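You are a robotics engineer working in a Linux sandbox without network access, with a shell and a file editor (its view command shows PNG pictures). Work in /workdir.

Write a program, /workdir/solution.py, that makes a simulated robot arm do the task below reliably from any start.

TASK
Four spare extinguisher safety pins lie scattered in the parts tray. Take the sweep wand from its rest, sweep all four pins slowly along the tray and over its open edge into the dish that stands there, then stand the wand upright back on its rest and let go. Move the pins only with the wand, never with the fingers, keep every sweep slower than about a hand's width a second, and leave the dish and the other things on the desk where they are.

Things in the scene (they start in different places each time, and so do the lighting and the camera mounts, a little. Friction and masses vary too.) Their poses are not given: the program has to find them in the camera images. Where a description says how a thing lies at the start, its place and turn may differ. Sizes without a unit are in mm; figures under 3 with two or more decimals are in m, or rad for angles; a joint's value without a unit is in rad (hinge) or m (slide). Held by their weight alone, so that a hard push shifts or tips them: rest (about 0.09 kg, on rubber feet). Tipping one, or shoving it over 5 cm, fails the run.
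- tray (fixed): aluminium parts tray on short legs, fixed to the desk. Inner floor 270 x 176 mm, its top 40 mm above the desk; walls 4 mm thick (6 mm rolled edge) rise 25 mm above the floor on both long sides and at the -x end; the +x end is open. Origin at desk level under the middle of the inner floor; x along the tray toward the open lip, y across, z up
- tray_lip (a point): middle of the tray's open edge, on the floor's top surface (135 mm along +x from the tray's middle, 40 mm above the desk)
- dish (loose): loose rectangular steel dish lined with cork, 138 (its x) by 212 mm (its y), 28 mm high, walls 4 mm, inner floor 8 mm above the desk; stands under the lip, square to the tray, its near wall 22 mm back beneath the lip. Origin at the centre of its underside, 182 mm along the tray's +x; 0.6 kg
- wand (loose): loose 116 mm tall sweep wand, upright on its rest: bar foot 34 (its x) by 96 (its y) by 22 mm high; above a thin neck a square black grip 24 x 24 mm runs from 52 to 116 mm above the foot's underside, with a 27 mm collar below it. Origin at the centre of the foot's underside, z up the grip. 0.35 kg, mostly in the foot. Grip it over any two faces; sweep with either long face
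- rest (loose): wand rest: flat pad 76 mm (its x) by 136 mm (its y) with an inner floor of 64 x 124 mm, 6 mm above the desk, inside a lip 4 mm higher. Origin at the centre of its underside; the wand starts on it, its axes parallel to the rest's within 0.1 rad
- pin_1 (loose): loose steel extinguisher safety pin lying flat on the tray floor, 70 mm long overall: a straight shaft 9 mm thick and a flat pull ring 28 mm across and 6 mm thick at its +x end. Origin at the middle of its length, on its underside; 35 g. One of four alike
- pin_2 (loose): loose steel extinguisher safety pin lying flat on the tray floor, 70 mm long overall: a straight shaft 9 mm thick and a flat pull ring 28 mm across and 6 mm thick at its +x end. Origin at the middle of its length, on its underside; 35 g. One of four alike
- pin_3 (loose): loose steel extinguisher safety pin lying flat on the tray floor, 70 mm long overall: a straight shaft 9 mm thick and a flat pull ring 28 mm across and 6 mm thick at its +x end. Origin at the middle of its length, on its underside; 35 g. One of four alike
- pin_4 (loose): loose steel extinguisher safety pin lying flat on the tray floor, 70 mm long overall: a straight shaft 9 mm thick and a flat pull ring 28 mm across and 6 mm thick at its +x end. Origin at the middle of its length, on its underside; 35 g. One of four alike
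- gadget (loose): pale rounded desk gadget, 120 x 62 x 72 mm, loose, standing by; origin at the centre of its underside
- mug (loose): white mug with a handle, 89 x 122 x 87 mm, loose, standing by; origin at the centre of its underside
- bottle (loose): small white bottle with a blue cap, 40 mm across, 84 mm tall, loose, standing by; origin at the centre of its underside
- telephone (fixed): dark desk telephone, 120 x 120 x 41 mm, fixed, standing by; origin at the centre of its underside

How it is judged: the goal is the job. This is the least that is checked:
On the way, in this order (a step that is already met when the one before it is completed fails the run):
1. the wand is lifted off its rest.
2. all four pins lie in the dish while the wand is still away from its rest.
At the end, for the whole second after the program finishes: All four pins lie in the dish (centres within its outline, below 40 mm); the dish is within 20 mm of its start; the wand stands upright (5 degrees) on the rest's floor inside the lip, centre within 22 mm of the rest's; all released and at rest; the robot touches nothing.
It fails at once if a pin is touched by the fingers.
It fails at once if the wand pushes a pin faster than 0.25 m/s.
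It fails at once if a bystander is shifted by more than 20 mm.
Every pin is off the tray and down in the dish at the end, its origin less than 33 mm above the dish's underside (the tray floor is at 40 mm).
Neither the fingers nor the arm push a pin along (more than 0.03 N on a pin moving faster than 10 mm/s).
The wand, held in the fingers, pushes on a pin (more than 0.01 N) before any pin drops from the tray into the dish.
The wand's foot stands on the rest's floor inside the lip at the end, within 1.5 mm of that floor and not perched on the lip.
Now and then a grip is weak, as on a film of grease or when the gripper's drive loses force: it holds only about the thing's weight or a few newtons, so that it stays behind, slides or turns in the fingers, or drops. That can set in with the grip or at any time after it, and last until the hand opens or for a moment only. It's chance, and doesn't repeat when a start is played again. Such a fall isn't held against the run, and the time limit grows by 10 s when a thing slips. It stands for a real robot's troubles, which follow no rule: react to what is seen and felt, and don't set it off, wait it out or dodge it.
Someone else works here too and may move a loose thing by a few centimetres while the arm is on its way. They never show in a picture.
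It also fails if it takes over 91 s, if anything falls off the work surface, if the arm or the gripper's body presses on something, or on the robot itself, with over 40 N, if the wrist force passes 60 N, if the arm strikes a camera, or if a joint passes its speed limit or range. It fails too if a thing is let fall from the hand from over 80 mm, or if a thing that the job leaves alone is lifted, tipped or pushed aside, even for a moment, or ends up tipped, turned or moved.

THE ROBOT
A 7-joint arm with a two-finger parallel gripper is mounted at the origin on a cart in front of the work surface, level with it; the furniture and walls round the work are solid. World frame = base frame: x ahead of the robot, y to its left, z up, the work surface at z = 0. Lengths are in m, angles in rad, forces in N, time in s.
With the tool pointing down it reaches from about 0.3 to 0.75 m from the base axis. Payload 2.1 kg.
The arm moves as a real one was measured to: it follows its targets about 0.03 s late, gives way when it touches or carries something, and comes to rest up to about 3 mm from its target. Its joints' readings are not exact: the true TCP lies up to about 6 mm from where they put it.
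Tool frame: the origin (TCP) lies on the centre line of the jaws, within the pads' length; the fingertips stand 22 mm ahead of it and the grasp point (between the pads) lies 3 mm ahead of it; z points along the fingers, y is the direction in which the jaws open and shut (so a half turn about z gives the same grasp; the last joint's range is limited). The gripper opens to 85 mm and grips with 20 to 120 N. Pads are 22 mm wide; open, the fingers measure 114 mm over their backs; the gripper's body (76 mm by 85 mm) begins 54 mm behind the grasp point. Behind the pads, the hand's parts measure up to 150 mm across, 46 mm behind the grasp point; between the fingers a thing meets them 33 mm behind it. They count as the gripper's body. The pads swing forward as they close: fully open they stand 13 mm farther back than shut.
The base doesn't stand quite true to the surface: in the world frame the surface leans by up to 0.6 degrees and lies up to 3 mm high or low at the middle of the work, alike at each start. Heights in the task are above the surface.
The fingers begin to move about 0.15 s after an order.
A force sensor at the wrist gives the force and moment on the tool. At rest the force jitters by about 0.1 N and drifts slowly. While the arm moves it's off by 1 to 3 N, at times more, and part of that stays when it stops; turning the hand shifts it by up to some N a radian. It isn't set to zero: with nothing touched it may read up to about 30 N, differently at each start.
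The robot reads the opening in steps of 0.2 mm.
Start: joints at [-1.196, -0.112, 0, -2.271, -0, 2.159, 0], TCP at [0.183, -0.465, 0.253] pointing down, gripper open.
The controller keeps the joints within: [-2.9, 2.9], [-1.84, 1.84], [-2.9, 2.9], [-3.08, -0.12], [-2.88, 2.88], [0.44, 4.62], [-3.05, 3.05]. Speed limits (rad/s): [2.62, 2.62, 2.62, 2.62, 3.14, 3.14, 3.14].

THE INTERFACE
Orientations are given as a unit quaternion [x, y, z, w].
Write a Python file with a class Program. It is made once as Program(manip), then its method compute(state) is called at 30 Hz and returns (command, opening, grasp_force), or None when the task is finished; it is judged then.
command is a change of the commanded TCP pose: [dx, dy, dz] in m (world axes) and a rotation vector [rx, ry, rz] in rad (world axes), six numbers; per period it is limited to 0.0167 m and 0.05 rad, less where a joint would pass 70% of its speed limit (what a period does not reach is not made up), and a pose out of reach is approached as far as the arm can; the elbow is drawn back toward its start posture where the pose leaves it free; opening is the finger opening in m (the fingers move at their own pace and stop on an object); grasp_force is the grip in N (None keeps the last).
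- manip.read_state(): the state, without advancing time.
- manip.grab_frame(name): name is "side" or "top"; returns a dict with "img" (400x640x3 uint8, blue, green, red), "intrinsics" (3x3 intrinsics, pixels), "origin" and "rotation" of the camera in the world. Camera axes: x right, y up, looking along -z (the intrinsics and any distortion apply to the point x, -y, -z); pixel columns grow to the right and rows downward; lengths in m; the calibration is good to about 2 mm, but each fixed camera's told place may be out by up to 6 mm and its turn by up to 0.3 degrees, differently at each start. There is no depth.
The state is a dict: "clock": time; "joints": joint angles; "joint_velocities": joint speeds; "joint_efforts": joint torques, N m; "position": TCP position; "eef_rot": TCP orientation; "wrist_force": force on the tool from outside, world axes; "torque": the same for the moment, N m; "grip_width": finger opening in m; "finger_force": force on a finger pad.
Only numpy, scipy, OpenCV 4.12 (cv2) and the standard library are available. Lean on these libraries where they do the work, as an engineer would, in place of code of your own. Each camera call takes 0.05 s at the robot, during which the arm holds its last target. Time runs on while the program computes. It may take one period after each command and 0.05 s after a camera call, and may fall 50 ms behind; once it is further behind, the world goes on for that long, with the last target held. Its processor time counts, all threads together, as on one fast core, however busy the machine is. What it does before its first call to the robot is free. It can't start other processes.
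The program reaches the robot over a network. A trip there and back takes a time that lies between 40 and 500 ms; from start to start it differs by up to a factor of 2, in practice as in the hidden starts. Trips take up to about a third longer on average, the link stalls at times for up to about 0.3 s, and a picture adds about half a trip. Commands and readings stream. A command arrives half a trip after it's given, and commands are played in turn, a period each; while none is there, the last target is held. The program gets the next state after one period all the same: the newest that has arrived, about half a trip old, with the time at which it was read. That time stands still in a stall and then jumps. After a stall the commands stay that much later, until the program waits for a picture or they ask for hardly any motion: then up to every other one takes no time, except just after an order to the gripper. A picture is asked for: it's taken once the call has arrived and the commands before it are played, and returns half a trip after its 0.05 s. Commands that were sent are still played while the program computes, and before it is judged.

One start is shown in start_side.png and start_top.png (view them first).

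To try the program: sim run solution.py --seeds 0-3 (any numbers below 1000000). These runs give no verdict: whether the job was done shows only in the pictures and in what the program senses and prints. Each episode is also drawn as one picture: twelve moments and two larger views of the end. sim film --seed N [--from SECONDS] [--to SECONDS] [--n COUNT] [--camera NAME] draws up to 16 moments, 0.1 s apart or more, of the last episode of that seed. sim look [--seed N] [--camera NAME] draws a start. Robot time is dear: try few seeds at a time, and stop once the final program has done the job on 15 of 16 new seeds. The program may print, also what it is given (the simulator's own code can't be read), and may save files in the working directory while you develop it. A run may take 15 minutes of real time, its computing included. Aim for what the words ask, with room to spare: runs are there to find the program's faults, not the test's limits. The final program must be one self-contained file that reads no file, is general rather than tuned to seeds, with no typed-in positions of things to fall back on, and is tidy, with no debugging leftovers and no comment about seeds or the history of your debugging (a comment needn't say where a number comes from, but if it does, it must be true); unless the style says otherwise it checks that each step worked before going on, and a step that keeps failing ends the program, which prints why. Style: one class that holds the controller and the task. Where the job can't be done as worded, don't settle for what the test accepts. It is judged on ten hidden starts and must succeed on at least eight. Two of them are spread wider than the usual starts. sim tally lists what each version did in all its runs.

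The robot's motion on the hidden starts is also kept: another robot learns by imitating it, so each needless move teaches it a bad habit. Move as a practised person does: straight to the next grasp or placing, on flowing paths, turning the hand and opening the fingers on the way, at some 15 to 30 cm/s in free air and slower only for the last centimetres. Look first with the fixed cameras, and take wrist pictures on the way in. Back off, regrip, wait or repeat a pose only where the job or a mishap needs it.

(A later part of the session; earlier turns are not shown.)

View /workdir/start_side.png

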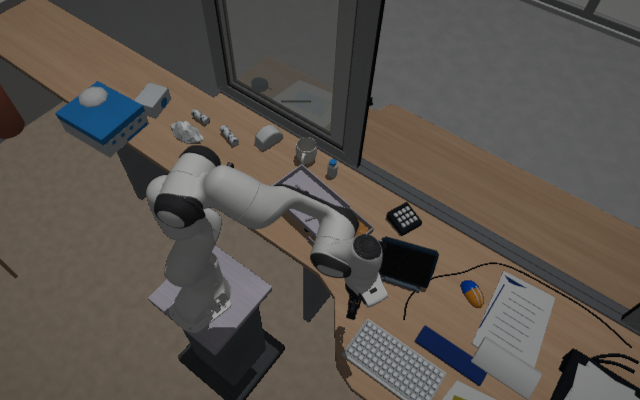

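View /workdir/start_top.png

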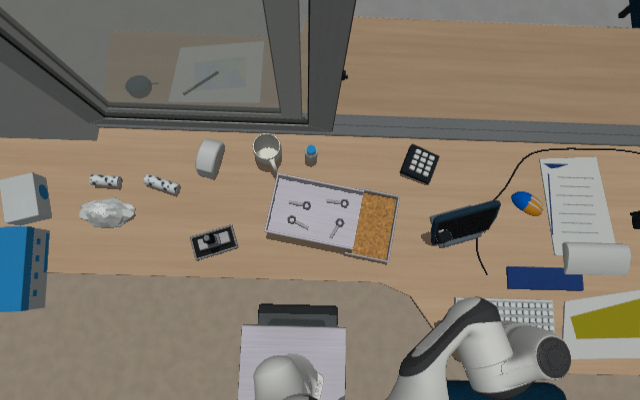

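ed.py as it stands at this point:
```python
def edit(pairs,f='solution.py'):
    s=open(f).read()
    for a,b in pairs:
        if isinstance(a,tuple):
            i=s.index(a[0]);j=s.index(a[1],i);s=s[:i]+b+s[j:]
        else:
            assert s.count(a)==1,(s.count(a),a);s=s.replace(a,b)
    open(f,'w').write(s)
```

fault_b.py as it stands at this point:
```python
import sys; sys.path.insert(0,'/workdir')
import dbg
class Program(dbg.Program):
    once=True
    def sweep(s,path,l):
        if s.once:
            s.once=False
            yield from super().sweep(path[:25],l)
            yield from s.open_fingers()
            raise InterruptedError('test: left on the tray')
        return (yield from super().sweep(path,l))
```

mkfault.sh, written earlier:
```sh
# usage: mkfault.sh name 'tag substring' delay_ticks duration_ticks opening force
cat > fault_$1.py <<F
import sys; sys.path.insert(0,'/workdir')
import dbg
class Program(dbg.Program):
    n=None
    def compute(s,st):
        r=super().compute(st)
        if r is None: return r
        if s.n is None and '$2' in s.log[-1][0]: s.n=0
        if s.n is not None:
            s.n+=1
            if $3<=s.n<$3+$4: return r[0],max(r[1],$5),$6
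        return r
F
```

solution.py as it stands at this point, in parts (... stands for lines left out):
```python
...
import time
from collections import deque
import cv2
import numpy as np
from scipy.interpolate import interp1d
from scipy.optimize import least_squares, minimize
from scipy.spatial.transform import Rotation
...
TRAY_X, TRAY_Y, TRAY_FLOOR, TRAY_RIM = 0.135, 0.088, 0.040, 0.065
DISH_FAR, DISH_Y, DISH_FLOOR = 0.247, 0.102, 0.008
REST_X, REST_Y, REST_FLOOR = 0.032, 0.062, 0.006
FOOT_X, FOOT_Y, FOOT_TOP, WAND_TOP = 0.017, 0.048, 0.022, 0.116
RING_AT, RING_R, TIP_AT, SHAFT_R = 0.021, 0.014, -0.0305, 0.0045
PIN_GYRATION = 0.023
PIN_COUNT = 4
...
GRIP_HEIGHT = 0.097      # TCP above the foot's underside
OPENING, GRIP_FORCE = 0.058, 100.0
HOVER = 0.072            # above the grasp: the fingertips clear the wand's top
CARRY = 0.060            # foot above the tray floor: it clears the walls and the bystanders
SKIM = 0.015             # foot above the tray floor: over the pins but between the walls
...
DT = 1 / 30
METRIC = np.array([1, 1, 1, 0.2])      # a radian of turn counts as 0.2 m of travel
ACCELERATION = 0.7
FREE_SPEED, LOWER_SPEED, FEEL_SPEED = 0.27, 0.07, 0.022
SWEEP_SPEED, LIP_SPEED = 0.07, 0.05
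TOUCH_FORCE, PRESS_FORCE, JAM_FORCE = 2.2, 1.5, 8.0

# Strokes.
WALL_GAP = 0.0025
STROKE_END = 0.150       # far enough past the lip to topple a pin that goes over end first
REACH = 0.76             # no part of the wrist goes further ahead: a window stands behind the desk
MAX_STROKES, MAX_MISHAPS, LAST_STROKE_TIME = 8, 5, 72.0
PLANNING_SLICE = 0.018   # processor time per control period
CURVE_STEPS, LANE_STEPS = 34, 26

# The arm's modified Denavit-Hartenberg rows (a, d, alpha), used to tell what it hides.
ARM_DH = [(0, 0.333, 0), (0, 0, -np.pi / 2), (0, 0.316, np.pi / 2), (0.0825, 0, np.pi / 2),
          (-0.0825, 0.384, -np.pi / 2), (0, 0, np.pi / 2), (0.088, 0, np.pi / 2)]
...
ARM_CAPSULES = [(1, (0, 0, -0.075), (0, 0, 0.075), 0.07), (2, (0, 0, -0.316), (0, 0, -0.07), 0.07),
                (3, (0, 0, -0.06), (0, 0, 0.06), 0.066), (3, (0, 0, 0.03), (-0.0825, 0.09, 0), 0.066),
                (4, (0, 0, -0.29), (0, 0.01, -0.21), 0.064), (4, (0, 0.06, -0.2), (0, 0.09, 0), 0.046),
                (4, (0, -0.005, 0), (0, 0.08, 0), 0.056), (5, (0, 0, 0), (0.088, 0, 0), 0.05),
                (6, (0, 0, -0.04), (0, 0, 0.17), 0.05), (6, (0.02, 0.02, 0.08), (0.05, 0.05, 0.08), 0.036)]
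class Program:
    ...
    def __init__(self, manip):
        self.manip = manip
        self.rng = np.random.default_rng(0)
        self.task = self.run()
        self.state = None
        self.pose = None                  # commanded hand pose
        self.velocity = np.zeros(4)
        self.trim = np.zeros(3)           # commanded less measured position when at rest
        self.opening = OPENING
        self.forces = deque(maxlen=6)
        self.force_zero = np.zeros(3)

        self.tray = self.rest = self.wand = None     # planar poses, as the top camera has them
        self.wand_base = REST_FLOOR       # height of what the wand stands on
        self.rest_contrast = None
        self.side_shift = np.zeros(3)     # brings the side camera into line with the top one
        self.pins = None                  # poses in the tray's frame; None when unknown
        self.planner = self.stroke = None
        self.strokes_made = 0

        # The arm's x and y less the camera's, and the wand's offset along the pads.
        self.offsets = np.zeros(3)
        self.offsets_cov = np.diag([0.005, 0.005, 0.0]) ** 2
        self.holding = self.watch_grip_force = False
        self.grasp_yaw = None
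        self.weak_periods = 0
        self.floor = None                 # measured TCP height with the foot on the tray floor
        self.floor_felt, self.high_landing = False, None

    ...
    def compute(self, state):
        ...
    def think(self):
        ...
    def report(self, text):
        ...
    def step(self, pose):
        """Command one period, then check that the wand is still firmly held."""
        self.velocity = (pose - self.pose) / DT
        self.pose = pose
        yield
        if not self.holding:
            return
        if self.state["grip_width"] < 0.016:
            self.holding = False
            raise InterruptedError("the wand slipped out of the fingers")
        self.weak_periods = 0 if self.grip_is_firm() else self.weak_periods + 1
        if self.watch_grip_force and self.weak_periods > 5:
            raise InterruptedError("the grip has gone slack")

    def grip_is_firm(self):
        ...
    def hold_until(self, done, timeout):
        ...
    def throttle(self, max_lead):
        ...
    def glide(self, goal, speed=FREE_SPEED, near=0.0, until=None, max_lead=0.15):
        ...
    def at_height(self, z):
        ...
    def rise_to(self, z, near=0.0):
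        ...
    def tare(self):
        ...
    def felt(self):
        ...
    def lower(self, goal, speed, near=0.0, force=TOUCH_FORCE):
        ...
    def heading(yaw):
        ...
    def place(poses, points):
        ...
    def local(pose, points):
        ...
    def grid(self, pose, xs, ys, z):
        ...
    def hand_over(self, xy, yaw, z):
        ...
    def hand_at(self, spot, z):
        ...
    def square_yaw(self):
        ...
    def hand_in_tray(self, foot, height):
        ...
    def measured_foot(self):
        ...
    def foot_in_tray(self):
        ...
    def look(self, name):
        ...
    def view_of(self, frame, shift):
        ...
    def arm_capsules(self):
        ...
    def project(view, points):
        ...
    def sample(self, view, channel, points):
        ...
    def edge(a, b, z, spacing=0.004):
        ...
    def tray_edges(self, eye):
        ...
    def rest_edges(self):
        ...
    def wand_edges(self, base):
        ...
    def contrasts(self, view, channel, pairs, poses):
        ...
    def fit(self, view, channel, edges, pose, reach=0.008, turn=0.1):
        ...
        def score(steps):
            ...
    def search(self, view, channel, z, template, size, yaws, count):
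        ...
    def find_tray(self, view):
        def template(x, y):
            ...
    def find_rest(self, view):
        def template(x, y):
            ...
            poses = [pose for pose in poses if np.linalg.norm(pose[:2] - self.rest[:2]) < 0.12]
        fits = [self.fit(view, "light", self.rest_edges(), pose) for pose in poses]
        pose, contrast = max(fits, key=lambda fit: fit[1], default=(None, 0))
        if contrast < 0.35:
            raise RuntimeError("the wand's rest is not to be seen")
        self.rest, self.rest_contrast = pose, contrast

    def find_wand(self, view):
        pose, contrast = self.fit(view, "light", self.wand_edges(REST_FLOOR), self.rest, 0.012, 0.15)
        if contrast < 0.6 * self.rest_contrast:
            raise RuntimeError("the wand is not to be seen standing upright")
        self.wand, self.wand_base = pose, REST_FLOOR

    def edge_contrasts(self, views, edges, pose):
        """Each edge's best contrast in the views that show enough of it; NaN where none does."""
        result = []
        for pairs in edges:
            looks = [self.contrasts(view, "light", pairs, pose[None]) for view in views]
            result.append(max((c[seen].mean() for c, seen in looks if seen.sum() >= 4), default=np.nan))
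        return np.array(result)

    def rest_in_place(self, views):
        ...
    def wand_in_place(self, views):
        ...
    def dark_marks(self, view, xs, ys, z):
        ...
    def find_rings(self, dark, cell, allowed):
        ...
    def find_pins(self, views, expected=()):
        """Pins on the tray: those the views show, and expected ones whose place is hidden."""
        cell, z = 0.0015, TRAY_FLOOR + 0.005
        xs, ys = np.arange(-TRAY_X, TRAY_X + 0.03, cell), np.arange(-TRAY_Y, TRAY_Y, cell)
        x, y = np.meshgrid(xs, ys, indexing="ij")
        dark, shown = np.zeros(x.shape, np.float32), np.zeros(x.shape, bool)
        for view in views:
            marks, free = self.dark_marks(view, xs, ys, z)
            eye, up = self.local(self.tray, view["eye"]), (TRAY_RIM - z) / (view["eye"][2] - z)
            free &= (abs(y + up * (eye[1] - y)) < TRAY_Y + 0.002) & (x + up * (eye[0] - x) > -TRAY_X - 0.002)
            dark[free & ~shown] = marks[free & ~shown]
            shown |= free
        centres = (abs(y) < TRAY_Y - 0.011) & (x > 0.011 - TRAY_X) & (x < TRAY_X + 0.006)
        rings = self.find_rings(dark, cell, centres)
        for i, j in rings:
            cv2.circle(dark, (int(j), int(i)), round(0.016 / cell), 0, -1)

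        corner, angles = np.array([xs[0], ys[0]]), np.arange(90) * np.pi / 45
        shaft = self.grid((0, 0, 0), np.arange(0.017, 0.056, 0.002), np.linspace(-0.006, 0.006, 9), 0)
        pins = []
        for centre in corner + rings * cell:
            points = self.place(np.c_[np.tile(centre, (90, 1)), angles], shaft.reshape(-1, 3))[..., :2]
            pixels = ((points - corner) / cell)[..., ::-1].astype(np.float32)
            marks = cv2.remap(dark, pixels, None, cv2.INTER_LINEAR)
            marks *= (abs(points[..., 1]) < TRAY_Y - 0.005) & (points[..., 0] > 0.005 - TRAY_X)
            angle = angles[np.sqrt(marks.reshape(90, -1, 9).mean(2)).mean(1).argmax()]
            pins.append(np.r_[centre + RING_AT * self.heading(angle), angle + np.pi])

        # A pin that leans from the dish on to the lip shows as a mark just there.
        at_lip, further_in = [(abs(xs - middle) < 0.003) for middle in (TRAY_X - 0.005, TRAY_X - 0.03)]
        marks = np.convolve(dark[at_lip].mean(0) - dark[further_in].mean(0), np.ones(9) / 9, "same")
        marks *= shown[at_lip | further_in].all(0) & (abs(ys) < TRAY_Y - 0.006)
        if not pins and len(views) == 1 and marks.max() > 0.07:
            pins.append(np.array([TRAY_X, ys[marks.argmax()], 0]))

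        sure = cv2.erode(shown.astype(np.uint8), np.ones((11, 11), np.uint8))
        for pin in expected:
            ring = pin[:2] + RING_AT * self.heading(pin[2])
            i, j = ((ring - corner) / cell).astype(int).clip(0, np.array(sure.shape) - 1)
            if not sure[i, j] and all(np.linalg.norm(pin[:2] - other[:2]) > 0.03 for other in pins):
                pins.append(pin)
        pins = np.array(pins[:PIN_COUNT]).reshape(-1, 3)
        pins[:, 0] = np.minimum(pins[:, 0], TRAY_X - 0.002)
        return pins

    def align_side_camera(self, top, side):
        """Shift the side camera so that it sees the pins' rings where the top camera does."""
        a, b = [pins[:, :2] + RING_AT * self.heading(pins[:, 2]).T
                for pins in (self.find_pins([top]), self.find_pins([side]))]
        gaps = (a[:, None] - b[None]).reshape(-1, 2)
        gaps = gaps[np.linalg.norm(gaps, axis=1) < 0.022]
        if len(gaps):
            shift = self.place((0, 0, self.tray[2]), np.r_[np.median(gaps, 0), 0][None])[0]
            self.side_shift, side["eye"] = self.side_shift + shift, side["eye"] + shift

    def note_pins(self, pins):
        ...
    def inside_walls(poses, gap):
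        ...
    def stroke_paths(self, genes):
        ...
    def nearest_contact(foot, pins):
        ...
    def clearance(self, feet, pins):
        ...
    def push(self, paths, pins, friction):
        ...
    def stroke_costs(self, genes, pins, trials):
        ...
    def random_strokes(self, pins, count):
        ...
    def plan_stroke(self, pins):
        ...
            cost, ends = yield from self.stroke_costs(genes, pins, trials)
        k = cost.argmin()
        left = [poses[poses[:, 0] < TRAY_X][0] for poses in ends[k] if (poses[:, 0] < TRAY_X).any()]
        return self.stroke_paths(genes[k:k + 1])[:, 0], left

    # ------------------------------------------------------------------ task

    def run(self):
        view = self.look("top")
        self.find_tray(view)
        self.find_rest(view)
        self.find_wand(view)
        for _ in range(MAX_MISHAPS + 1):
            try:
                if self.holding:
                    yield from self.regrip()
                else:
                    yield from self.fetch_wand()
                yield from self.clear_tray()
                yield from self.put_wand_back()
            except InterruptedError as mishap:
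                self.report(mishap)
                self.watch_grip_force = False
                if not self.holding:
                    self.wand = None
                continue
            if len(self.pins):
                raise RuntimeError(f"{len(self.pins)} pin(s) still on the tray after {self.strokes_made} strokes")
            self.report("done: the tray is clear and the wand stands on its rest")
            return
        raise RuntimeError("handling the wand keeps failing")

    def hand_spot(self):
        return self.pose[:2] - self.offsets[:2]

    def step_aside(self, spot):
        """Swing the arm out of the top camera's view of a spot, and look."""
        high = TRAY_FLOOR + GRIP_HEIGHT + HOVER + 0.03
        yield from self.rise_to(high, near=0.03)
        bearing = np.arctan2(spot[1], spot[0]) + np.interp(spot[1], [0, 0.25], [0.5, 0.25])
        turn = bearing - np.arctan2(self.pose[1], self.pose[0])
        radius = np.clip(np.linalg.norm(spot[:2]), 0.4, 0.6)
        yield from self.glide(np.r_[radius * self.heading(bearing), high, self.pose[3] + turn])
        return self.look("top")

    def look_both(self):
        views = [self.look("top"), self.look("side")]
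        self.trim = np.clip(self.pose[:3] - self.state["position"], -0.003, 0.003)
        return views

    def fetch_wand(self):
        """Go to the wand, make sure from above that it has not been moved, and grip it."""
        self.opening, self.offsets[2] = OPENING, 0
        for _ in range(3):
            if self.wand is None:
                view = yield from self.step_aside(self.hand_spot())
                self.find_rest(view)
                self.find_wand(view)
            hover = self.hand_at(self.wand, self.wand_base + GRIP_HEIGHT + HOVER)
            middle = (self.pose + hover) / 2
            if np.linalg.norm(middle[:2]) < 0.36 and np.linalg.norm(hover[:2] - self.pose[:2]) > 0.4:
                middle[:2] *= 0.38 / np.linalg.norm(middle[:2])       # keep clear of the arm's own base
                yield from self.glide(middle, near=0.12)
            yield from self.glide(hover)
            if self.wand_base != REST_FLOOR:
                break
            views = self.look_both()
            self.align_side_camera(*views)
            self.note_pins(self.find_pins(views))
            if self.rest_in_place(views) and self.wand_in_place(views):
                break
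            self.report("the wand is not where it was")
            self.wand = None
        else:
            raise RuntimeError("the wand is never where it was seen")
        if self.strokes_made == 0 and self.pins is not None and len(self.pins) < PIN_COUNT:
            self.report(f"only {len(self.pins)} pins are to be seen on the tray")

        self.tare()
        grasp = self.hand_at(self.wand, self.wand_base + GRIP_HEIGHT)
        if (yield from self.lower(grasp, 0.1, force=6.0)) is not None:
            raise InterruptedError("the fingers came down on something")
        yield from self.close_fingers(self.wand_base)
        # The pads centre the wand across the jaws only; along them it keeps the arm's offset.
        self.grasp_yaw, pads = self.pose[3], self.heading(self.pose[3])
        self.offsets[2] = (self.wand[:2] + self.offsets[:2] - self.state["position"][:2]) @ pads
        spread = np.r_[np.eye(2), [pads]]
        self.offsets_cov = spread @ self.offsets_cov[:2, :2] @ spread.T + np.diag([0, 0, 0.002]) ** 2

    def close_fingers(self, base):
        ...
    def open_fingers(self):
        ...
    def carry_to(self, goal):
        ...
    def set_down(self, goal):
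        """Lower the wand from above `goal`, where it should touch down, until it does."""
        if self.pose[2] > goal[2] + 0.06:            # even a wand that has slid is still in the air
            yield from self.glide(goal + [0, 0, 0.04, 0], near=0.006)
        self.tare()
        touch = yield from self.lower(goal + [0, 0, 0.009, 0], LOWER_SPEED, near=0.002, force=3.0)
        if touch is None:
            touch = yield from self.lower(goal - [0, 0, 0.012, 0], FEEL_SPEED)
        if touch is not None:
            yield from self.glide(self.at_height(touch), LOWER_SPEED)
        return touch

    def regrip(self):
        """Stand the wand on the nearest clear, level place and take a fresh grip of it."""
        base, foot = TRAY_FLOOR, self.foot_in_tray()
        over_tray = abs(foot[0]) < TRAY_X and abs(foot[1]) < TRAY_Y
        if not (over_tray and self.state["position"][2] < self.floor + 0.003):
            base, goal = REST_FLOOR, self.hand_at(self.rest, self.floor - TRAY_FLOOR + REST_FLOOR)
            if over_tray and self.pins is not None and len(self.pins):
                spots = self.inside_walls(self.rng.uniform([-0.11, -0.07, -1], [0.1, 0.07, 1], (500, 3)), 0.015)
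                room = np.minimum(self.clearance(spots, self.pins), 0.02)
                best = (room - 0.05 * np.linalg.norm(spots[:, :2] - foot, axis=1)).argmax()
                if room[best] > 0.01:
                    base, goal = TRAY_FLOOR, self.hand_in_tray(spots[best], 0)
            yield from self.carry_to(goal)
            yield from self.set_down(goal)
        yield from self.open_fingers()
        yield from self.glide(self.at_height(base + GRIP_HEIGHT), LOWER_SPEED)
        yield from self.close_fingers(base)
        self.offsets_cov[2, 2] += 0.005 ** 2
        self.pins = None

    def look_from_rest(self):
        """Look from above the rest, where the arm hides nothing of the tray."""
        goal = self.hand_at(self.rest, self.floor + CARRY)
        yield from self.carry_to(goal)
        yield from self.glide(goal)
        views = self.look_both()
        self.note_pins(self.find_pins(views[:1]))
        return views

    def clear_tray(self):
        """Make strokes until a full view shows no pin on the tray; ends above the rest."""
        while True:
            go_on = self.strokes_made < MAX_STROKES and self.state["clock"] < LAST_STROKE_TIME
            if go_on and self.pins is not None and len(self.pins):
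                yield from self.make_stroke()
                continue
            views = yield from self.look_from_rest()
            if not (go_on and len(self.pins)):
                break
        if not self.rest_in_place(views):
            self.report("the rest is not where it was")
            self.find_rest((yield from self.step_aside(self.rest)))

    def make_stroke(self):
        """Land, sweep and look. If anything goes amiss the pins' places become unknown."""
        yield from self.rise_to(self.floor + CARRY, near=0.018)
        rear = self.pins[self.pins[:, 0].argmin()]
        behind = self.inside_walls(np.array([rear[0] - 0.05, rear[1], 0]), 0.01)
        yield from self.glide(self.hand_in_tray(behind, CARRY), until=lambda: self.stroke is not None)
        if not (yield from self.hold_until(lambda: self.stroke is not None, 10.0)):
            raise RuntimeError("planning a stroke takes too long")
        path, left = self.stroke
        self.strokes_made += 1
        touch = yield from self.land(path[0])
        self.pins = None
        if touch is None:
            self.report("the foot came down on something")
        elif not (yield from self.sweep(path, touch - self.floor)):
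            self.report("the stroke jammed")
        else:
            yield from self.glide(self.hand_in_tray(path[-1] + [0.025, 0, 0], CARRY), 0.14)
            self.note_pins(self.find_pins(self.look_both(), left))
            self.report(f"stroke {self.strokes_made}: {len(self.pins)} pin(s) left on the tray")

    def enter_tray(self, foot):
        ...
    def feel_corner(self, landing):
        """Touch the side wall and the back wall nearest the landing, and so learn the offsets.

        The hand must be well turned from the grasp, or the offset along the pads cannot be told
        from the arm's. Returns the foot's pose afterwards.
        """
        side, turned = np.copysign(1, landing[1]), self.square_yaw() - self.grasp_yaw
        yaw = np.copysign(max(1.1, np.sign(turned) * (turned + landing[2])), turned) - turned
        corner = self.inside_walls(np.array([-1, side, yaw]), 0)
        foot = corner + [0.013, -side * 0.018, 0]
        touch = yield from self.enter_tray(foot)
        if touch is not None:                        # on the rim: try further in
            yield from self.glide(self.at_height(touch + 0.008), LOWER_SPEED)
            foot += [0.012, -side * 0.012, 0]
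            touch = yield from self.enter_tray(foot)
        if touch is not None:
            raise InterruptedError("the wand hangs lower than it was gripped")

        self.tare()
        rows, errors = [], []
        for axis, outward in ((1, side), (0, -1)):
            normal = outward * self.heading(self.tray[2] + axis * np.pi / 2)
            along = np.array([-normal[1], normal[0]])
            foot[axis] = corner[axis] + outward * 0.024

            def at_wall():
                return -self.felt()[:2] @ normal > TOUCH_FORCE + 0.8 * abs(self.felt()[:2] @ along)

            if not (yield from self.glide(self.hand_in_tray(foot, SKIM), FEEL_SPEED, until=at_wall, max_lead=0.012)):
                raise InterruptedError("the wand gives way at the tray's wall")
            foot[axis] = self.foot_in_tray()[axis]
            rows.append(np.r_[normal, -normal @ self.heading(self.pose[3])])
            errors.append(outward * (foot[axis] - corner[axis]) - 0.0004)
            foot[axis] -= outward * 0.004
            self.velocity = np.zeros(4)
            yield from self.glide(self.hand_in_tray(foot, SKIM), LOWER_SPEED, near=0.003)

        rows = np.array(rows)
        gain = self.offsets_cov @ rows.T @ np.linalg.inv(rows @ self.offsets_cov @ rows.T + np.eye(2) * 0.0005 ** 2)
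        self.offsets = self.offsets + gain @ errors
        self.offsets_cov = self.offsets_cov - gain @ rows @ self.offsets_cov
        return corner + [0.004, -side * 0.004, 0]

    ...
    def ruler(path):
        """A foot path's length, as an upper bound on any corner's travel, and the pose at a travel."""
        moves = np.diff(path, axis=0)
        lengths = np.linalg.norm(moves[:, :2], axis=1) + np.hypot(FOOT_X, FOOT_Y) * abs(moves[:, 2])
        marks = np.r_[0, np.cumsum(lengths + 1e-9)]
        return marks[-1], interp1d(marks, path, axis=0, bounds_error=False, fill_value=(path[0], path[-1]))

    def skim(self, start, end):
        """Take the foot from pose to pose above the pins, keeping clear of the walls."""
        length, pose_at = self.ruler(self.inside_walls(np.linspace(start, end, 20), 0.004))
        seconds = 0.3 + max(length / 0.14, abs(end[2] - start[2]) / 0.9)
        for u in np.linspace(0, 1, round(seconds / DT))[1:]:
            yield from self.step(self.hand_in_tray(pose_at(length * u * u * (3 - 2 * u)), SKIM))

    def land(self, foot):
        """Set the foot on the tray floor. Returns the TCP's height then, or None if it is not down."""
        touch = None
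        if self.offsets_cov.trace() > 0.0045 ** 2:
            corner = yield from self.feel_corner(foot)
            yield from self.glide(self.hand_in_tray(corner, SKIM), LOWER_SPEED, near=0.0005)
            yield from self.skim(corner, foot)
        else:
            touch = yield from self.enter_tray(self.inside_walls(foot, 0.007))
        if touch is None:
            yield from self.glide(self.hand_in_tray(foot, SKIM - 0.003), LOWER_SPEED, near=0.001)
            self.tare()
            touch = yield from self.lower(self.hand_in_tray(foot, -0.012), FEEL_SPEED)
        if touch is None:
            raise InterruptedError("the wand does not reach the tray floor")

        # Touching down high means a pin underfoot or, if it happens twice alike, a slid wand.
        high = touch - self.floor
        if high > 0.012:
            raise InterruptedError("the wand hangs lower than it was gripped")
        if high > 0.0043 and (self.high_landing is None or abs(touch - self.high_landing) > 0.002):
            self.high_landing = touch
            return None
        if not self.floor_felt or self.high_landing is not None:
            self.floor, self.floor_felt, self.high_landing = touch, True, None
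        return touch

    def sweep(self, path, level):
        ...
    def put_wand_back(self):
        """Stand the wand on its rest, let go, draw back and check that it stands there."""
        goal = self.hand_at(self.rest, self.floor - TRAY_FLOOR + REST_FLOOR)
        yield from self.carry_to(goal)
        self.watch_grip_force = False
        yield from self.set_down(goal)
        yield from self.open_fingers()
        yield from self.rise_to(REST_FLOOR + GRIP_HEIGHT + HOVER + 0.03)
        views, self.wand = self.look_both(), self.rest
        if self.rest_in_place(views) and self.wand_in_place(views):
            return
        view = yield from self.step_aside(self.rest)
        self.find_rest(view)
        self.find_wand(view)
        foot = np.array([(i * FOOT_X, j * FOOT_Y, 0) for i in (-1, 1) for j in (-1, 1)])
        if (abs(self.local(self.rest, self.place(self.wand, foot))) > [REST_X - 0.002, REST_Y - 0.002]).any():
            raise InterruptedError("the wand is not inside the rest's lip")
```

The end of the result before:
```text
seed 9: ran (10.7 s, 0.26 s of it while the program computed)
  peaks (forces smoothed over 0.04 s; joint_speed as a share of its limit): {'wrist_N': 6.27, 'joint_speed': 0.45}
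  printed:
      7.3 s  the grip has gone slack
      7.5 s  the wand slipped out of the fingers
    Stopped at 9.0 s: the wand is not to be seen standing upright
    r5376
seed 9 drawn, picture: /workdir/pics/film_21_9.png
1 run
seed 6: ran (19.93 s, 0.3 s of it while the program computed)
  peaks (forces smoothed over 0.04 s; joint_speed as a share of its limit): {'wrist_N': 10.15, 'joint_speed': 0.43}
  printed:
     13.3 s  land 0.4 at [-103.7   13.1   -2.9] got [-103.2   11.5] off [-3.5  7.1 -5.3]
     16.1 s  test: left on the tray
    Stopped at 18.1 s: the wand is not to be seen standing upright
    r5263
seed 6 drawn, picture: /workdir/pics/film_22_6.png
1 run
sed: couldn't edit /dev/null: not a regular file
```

```bash
cd /workdir; python3 -c "
import pickle,cv2,numpy as np
o=[]
for k in ('r5376','r5263'):
    d=pickle.load(open(f'data/{k}.pkl','rb'));o.append(cv2.resize(d['pics'][-1][1]['img'][140:270,190:350],None,fx=6,fy=6,interpolation=cv2.INTER_CUBIC))
cv2.imwrite('m.png',np.hstack(o))"
```

View /workdir/m.png

View /workdir/pics/film_21_9.png

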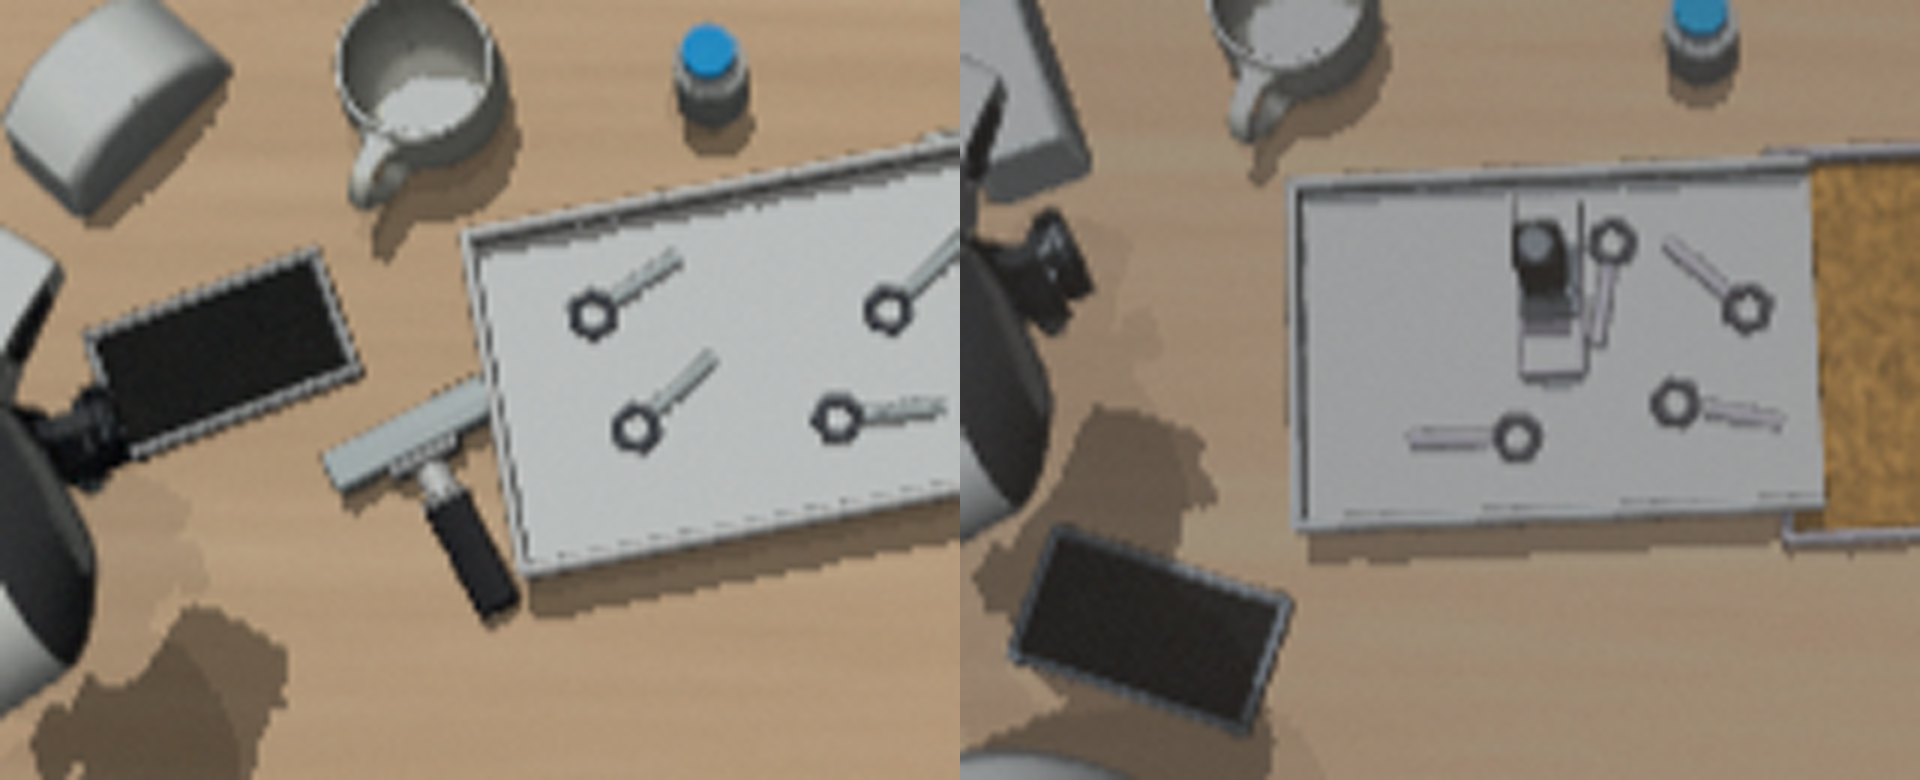

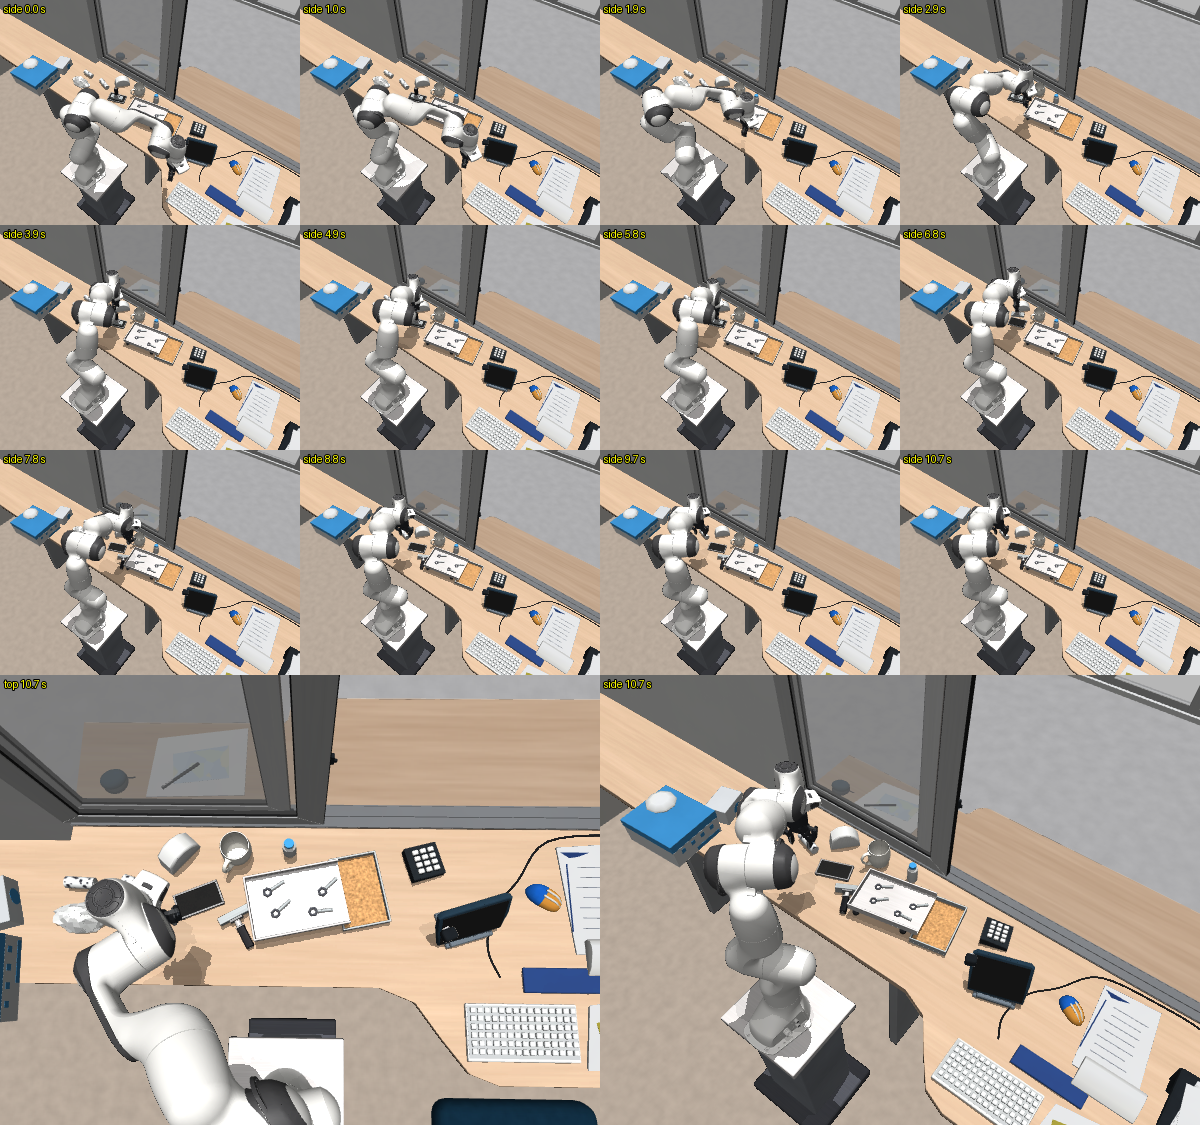

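```bash
cd /workdir; python3 - <<'E'
from ed import edit
edit([
(("    def find_wand(self","    def edge_contrasts"),'''    def find_wand_on_rest(self, view):
        pose, contrast = self.fit(view, "light", self.wand_edges(REST_FLOOR), self.rest, 0.014, 0.15)
        if contrast > 0.6 * self.rest_contrast:
            self.wand, self.wand_base = pose, REST_FLOOR

    def find_stray_wand(self, views, guess):
        """Find the wand upright near `guess`: by its black grip in both views, and its cap."""
        span = np.arange(-0.1, 0.1, 0.002)
        spots = self.grid(np.r_[guess[:2], 0], span, span, 0).reshape(-1, 3)
        x, y = self.local(self.tray, spots).T
        bases = np.select([(abs(x) < TRAY_X) & (abs(y) < TRAY_Y), (x > 0) & (x < DISH_FAR) & (abs(y) < DISH_Y)],
                          [TRAY_FLOOR, DISH_FLOOR], 0.0)
        score = np.zeros(len(spots))
        for base in np.unique(bases):
            poses = spots[bases == base]
            cues = [self.contrasts(views[0], "light", self.wand_edges(base)[-1], poses)[0].mean(1)]
            for view, top in zip(views, (0.06, 0.1)):
                sight = guess[:2] - view["eye"][:2]
                flank = 0.022 * np.array([-sight[1], sight[0], 0]) / np.linalg.norm(sight)
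                axis = np.linspace([0, 0, base + 0.055], [0, 0, base + top], 6)
                pairs = np.stack([np.r_[axis + flank, axis - flank], np.r_[axis, axis]])
                cues.append(self.contrasts(view, "light", pairs, poses)[0].mean(1))
            score[bases == base] = np.min(cues, 0) + 0.2 * np.sum(cues, 0)
        best = score.argmax()
        if score[best] < 0.5:
            raise RuntimeError("the wand is not to be seen standing upright; it may have toppled")

        yaws = guess[2] + np.linspace(-0.75, 0.75, 31)
        poses = np.c_[np.tile(spots[best, :2], (len(yaws), 1)), yaws]
        pairs = np.concatenate(self.wand_edges(bases[best])[:6], 1)
        middle = pairs.mean(0)
        outline = sum(abs(self.contrasts(views[0], "light", np.stack([side, middle]), poses)[0]) for side in pairs)
        self.wand, self.wand_base = poses[np.sqrt(outline).mean(1).argmax()], bases[best]

'''),
(("        # A pin that leans from the dish","        sure = cv2.erode("),""),
('''    def align_side_camera(''','''    def find_leaning_pin(self, view):
        """A pin that leans from the dish on to the lip shows as a dark mark just there."""
        xs, ys = np.arange(TRAY_X - 0.05, TRAY_X + 0.03, 0.0015), np.arange(-TRAY_Y, TRAY_Y, 0.0015)
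        dark, _ = self.dark_marks(view, xs, ys, TRAY_FLOOR + 0.005)
        at_lip, further_in = [dark[abs(xs - x) < 0.003].mean(0) for x in (TRAY_X - 0.005, TRAY_X - 0.03)]
        marks = np.convolve(at_lip - further_in, np.ones(9) / 9, "same") * (abs(ys) < TRAY_Y - 0.006)
        return np.array([[TRAY_X - 0.002, ys[marks.argmax()], 0]] if marks.max() > 0.07 else []).reshape(-1, 3)

    def count_rings_in_dish(self, view):
        """A lower bound on the pins in the dish: they may lie on each other or under the lip."""
        xs, ys = np.arange(TRAY_X - 0.015, DISH_FAR + 0.015, 0.0015), np.arange(-0.115, 0.115, 0.0015)
        dark, _ = self.dark_marks(view, xs, ys, DISH_FLOOR + 0.005)
        inside = ((xs > TRAY_X) & (xs < DISH_FAR - 0.007))[:, None] & (abs(ys) < DISH_Y - 0.007)
        return len(self.find_rings(dark, 0.0015, inside))

    def align_side_camera('''),
(("    def run(self)","    def look_both"),'''    def run(self):
        view = self.look("top")
        self.find_tray(view)
        self.find_rest(view)
        self.find_wand_on_rest(view)
        if self.wand is None:
            raise RuntimeError("the wand is not to be seen on its rest")
        for attempt in range(MAX_MISHAPS + 1):
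            try:
                if self.holding:
                    yield from self.regrip()
                else:
                    yield from (self.return_to_wand() if attempt else self.approach_wand())
                    yield from self.grasp_wand()
                yield from self.clear_tray()
                view = yield from self.put_wand_back()
            except InterruptedError as mishap:
                self.report(mishap)
                self.watch_grip_force = False
                continue
            if len(self.pins):
                raise RuntimeError(f"{len(self.pins)} pin(s) still on the tray after {self.strokes_made} strokes")
            self.report(f"done: the tray is clear, {self.count_rings_in_dish(view)} pull rings show in the dish, "
                        "and the wand stands on its rest")
            return
        raise RuntimeError("handling the wand keeps failing")

    def survey(self):
        """Swing the arm out of the cameras' view of the rest and the tray, and find the rest anew."""
        high = TRAY_FLOOR + GRIP_HEIGHT + HOVER + 0.02
        yield from self.rise_to(high, near=0.02)
        bearing = np.arctan2(self.rest[1], self.rest[0]) + 0.33
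        turn = bearing - np.arctan2(self.pose[1], self.pose[0])
        radius = np.clip(np.linalg.norm(self.rest[:2]), 0.42, 0.58)
        yield from self.glide(np.r_[radius * self.heading(bearing), high, self.pose[3] + turn])
        views = self.look_both()
        self.find_rest(views[0])
        return views

'''),
(("    def fetch_wand","        self.tare()\n        grasp"),'''    def approach_wand(self):
        """Go to the wand and make sure, from just above it, that nobody has moved it."""
        hover = self.hand_at(self.wand, REST_FLOOR + GRIP_HEIGHT + HOVER)
        middle = (self.pose + hover) / 2
        middle[:2] *= max(1, 0.38 / np.linalg.norm(middle[:2]))       # keep clear of the arm's own base
        yield from self.glide(middle, near=0.12)
        yield from self.glide(hover)
        views = self.look_both()
        self.align_side_camera(*views)
        self.note_pins(self.find_pins(views))
        if len(self.pins) < PIN_COUNT:
            self.report(f"only {len(self.pins)} pins are to be seen on the tray")
        if not (self.rest_in_place(views) and self.wand_in_place(views)):
            raise InterruptedError("the wand is not where it was")

    def return_to_wand(self):
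        """Look for the wand, on its rest or where the hand last had it, and go there."""
        guess = np.r_[self.pose[:2] - self.offsets[:2], self.pose[3] + np.pi / 2]
        self.opening, self.offsets[2], self.wand, self.pins = OPENING, 0, None, None
        views = yield from self.survey()
        self.find_wand_on_rest(views[0])
        if self.wand is None:
            self.find_stray_wand(views, guess)
        else:
            self.note_pins(self.find_pins(views))
        yield from self.glide(self.hand_at(self.wand, self.wand_base + GRIP_HEIGHT + HOVER), near=0.003)

    def grasp_wand(self):
'''),
("""        self.offsets_cov = spread @ self.offsets_cov[:2, :2] @ spread.T + np.diag([0, 0, 0.002]) ** 2
""","""        self.offsets_cov = spread @ self.offsets_cov[:2, :2] @ spread.T
        self.offsets_cov[2, 2] += (0.002 if self.wand_base == REST_FLOOR else 0.005) ** 2
"""),
(("    def regrip(self)","        yield from self.open_fingers()\n        yield from self.glide(self.at_height(base"),'''    def free_spot(self, foot):
        """A foot pose in the tray, near `foot` and well clear of pins and walls; None if unknown."""
        if self.pins is None or not len(self.pins):
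            return None
        spots = self.inside_walls(self.rng.uniform([-0.11, -0.07, -1], [0.1, 0.07, 1], (1000, 3)), 0.015)
        room = np.minimum(self.clearance(spots, self.pins), 0.02)
        best = (room - 0.05 * np.linalg.norm((spots - foot) * [1, 1, 0.05], axis=1)).argmax()
        return spots[best] if room[best] > 0.01 else None

    def regrip(self):
        """Stand the wand on the nearest clear, level place and take a fresh grip of it."""
        foot = np.r_[self.foot_in_tray(), self.pose[3] - self.square_yaw()]
        over_tray = abs(foot[0]) < TRAY_X - 0.012 and abs(foot[1]) < TRAY_Y
        base, height = TRAY_FLOOR, self.state["position"][2] - self.floor
        if over_tray and height < 0.0035:
            self.velocity = np.zeros(4)
            yield from self.glide(self.hand_in_tray(foot, height), LOWER_SPEED)
        else:
            spot = self.free_spot(foot) if over_tray else None
            if spot is None:
                base, goal = REST_FLOOR, self.hand_at(self.rest, self.floor - TRAY_FLOOR + REST_FLOOR)
            else:
                goal = self.hand_in_tray(spot, 0)
            if spot is not None and height < TRAY_RIM - TRAY_FLOOR:
                foot = self.inside_walls(foot, 0.01)
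                yield from self.glide(self.hand_in_tray(foot, SKIM), LOWER_SPEED)
                yield from self.skim(foot, spot, 0.01)
            else:
                yield from self.carry_to(goal)
            yield from self.set_down(goal)
'''),
("    def skim(self, start, end):","    def skim(self, start, end, gap):"),("np.linspace(start, end, 20), 0.004)","np.linspace(start, end, 20), gap)"),("self.skim(corner, foot)","self.skim(corner, foot, 0.004)"),
("""        self.note_pins(self.find_pins(views[:1]))
""","""        pins = self.find_pins(views)
        self.note_pins(pins if len(pins) else self.find_leaning_pin(views[0]))
"""),
("            self.find_rest((yield from self.step_aside(self.rest)))","            yield from self.survey()"),
("""        if touch is not None:
            raise InterruptedError("the wand hangs lower than it was gripped")

""","""        if touch is not None:                        # on the floor or on a pin
            self.floor = touch - 0.005
            raise InterruptedError("the wand hangs lower than it was gripped")

"""),
(("        # Touching down high means","    def sweep"),'''        # Touching down high means a pin underfoot or, if far or twice alike, a slid or tilted wand.
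        high, before = touch - self.floor, self.high_landing
        self.high_landing = touch if high > 0.0043 else None
        if high > 0.012 or (high > 0.0043 and before is not None and abs(touch - before) < 0.003):
            self.floor = touch
            raise InterruptedError("the wand hangs lower than it was gripped")
        if self.high_landing is not None:
            return None
        if not self.floor_felt:
            self.floor, self.floor_felt = touch, True
        return touch

'''),
("""        touch = yield from self.land(path[0])
        self.pins = None
        if touch is None:
            self.report("the foot came down on something")
        elif not (yield from self.sweep(path, touch - self.floor)):
            self.report("the stroke jammed")
        else:
""","""        touch = yield from self.land(path[0])
        self.pins = None
        if touch is None:
            self.report("the foot came down on something")
        elif not (yield from self.sweep(path, touch - self.floor)):
            self.jams += 1
            if self.jams % 2 == 0:
                raise InterruptedError("another stroke jammed: the wand may have turned in the fingers")
            self.report("the stroke jammed")
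        else:
"""),
("        self.strokes_made = 0\n","        self.strokes_made = self.jams = 0\n"),
("""        views, self.wand = self.look_both(), self.rest
        if self.rest_in_place(views) and self.wand_in_place(views):
            return
        view = yield from self.step_aside(self.rest)
        self.find_rest(view)
        self.find_wand(view)
        foot = np.array([(i * FOOT_X, j * FOOT_Y, 0) for i in (-1, 1) for j in (-1, 1)])
        if (abs(self.local(self.rest, self.place(self.wand, foot))) > [REST_X - 0.002, REST_Y - 0.002]).any():
            raise InterruptedError("the wand is not inside the rest's lip")
""","""        views, self.wand = self.look_both(), self.rest
        if not (self.rest_in_place(views) and self.wand_in_place(views)):
            views, self.wand = (yield from self.survey()), None
            self.find_wand_on_rest(views[0])
            corners = np.array([(i * FOOT_X, j * FOOT_Y, 0) for i in (-1, 1) for j in (-1, 1)])
            if self.wand is None or (abs(self.local(self.rest, self.place(self.wand, corners)))
                                     > [REST_X - 0.002, REST_Y - 0.002]).any():
                raise InterruptedError("the wand does not stand inside the rest's lip")
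        return views[0]
"""),
("8, 5, 72.0","8, 5, 74.0"),
("""        guess = np.r_[self.pose[:2] - self.offsets[:2], self.pose[3] + np.pi / 2]
""","""        guess = self.last_spot
"""),
("        self.rest_contrast = None\n","        self.last_spot = None             # where the hand last had or sought the wand\n        self.rest_contrast = None\n"),
("""        if not self.holding:
            return
        if self.state["grip_width"]""","""        if not self.holding:
            return
        self.last_spot = np.r_[self.state["position"][:2] - self.offsets[:2], pose[3] + np.pi / 2]
        if self.state["grip_width"]"""),
("            self.wand, self.wand_base = pose, REST_FLOOR\n","            self.wand, self.wand_base, self.last_spot = pose, REST_FLOOR, pose\n"),
("""        guess = self.last_spot
""",""),("self.find_stray_wand(views, guess)","self.find_stray_wand(views, self.last_spot)"),
])
edit([("        if score[best] < 0.5:","        self.dbg=score[best]\n        if score[best] < 0.5:")])
edit([("        self.dbg=score[best]\n","")])
E
cat >> dbg.py <<'E'
    def find_stray_wand(s,v,g):
        super().find_stray_wand(v,g);s.report(f'stray {s.wand*[1e3,1e3,57.3]} base {s.wand_base} guess {g*[1e3,1e3,57.3]}')
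E
bash mkfault.sh c 'make_stroke/sweep' 50 15 0 20; bash mkfault.sh d 'feel_corner/glide' 10 15 0 20;bash mkfault.sh e 'make_stroke/rise_to' 0 12 0.035 100
sim run fault_b.py --seeds 6-6 & sim run fault_c.py --seeds 7-7 & sim run fault_d.py --seeds 8-8 & sim run fault_e.py --seeds 10-10; wait
```

```text
seed 7: ran (35.99 s, 0.39 s of it while the program computed)
  peaks (forces smoothed over 0.04 s; joint_speed as a share of its limit): {'wrist_N': 11.79, 'joint_speed': 0.39}
  printed:
     12.5 s  land 0.7 at [-114.4  -37.5    0. ] got [-112.7  -38.6] off [-1.8  6.  -4.9]
     19.8 s  stroke 1: 2 pin(s) left on the tray
     22.7 s  land -0.0 at [-108.5   12.7   -1.1] got [-107.    13.2] off [-1.8  6.  -4.9]
     28.1 s  stroke 2: 0 pin(s) left on the tray
     34.6 s  done: the tray is clear, 2 pull rings show in the dish, and the wand stands on its rest
    r5471
seed 7 drawn, picture: /workdir/pics/film_23_7.png
1 run
seed 8: ran (40.41 s, 0.37 s of it while the program computed)
  peaks (forces smoothed over 0.04 s; joint_speed as a share of its limit): {'wrist_N': 16.68, 'joint_speed': 0.44}
  printed:
      6.1 s  the grip has gone slack
      6.2 s  the wand slipped out of the fingers
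     17.8 s  land 1.3 at [-115.5  -35.2    0. ] got [-115.2  -35.9] off [-1.3  6.  -4.8]
     23.9 s  stroke 1: 2 pin(s) left on the tray
     26.9 s  land -0.3 at [-108.8   13.1   -2.9] got [-108.1   12.2] off [-1.3  6.  -4.8]
     32.8 s  stroke 2: 0 pin(s) left on the tray
     39.0 s  done: the tray is clear, 4 pull rings show in the dish, and the wand stands on its rest
    r4711
seed 8 drawn, picture: /workdir/pics/film_26_8.png
1 run
seed 6: ran (61.6 s, 0.33 s of it while the program computed)
  peaks (forces smoothed over 0.04 s; joint_speed as a share of its limit): {'wrist_N': 15.99, 'joint_speed': 0.43}
  printed:
     13.4 s  land 0.4 at [-98.6  16.7   0.5] got [-97.7  15.2] off [-3.6  7.1 -5.3]
     15.7 s  test: left on the tray
     19.0 s  stray [552.7  51.3  94. ] base 0.04 guess [550.7  61.3  94. ]
     23.6 s  the grip has gone slack
     38.5 s  land 1.0 at [-31.6  37.5   0. ] got [-33.   36.5] off [-2.5  7.2 -1.8]
     43.3 s  stroke 2: 2 pin(s) left on the tray
     47.0 s  land -0.5 at [-106.5  -37.5    0. ] got [-106.2  -38. ] off [-2.5  7.2 -1.8]
     53.3 s  stroke 3: 0 pin(s) left on the tray
     60.2 s  done: the tray is clear, 2 pull rings show in the dish, and the wand stands on its rest
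    r5263
seed 10: ran (48.17 s, 0.4 s of it while the program computed)
  peaks (forces smoothed over 0.04 s; joint_speed as a share of its limit): {'wrist_N': 8.14, 'joint_speed': 0.37}
  printed:
      6.4 s  the grip has gone slack
      6.8 s  the wand slipped out of the fingers
     12.1 s  the grip has gone slack
     12.2 s  the wand slipped out of the fingers
     23.6 s  land 2.1 at [-115.5   37.5    0. ] got [-115.2   36. ] off [-1.8  4.7 -2.5]
     29.3 s  stroke 1: 2 pin(s) left on the tray
     33.2 s  land -0.3 at [-83.6   7.9 -54.2] got [-82.5   7.8] off [-1.8  4.7 -2.5]
     39.8 s  stroke 2: 0 pin(s) left on the tray
     46.7 s  done: the tray is clear, 4 pull rings show in the dish, and the wand stands on its rest
    r5302
seed 10 drawn, picture: /workdir/pics/film_25_10.png
1 run
seed 6 drawn, picture: /workdir/pics/film_24_6.png
1 run
```

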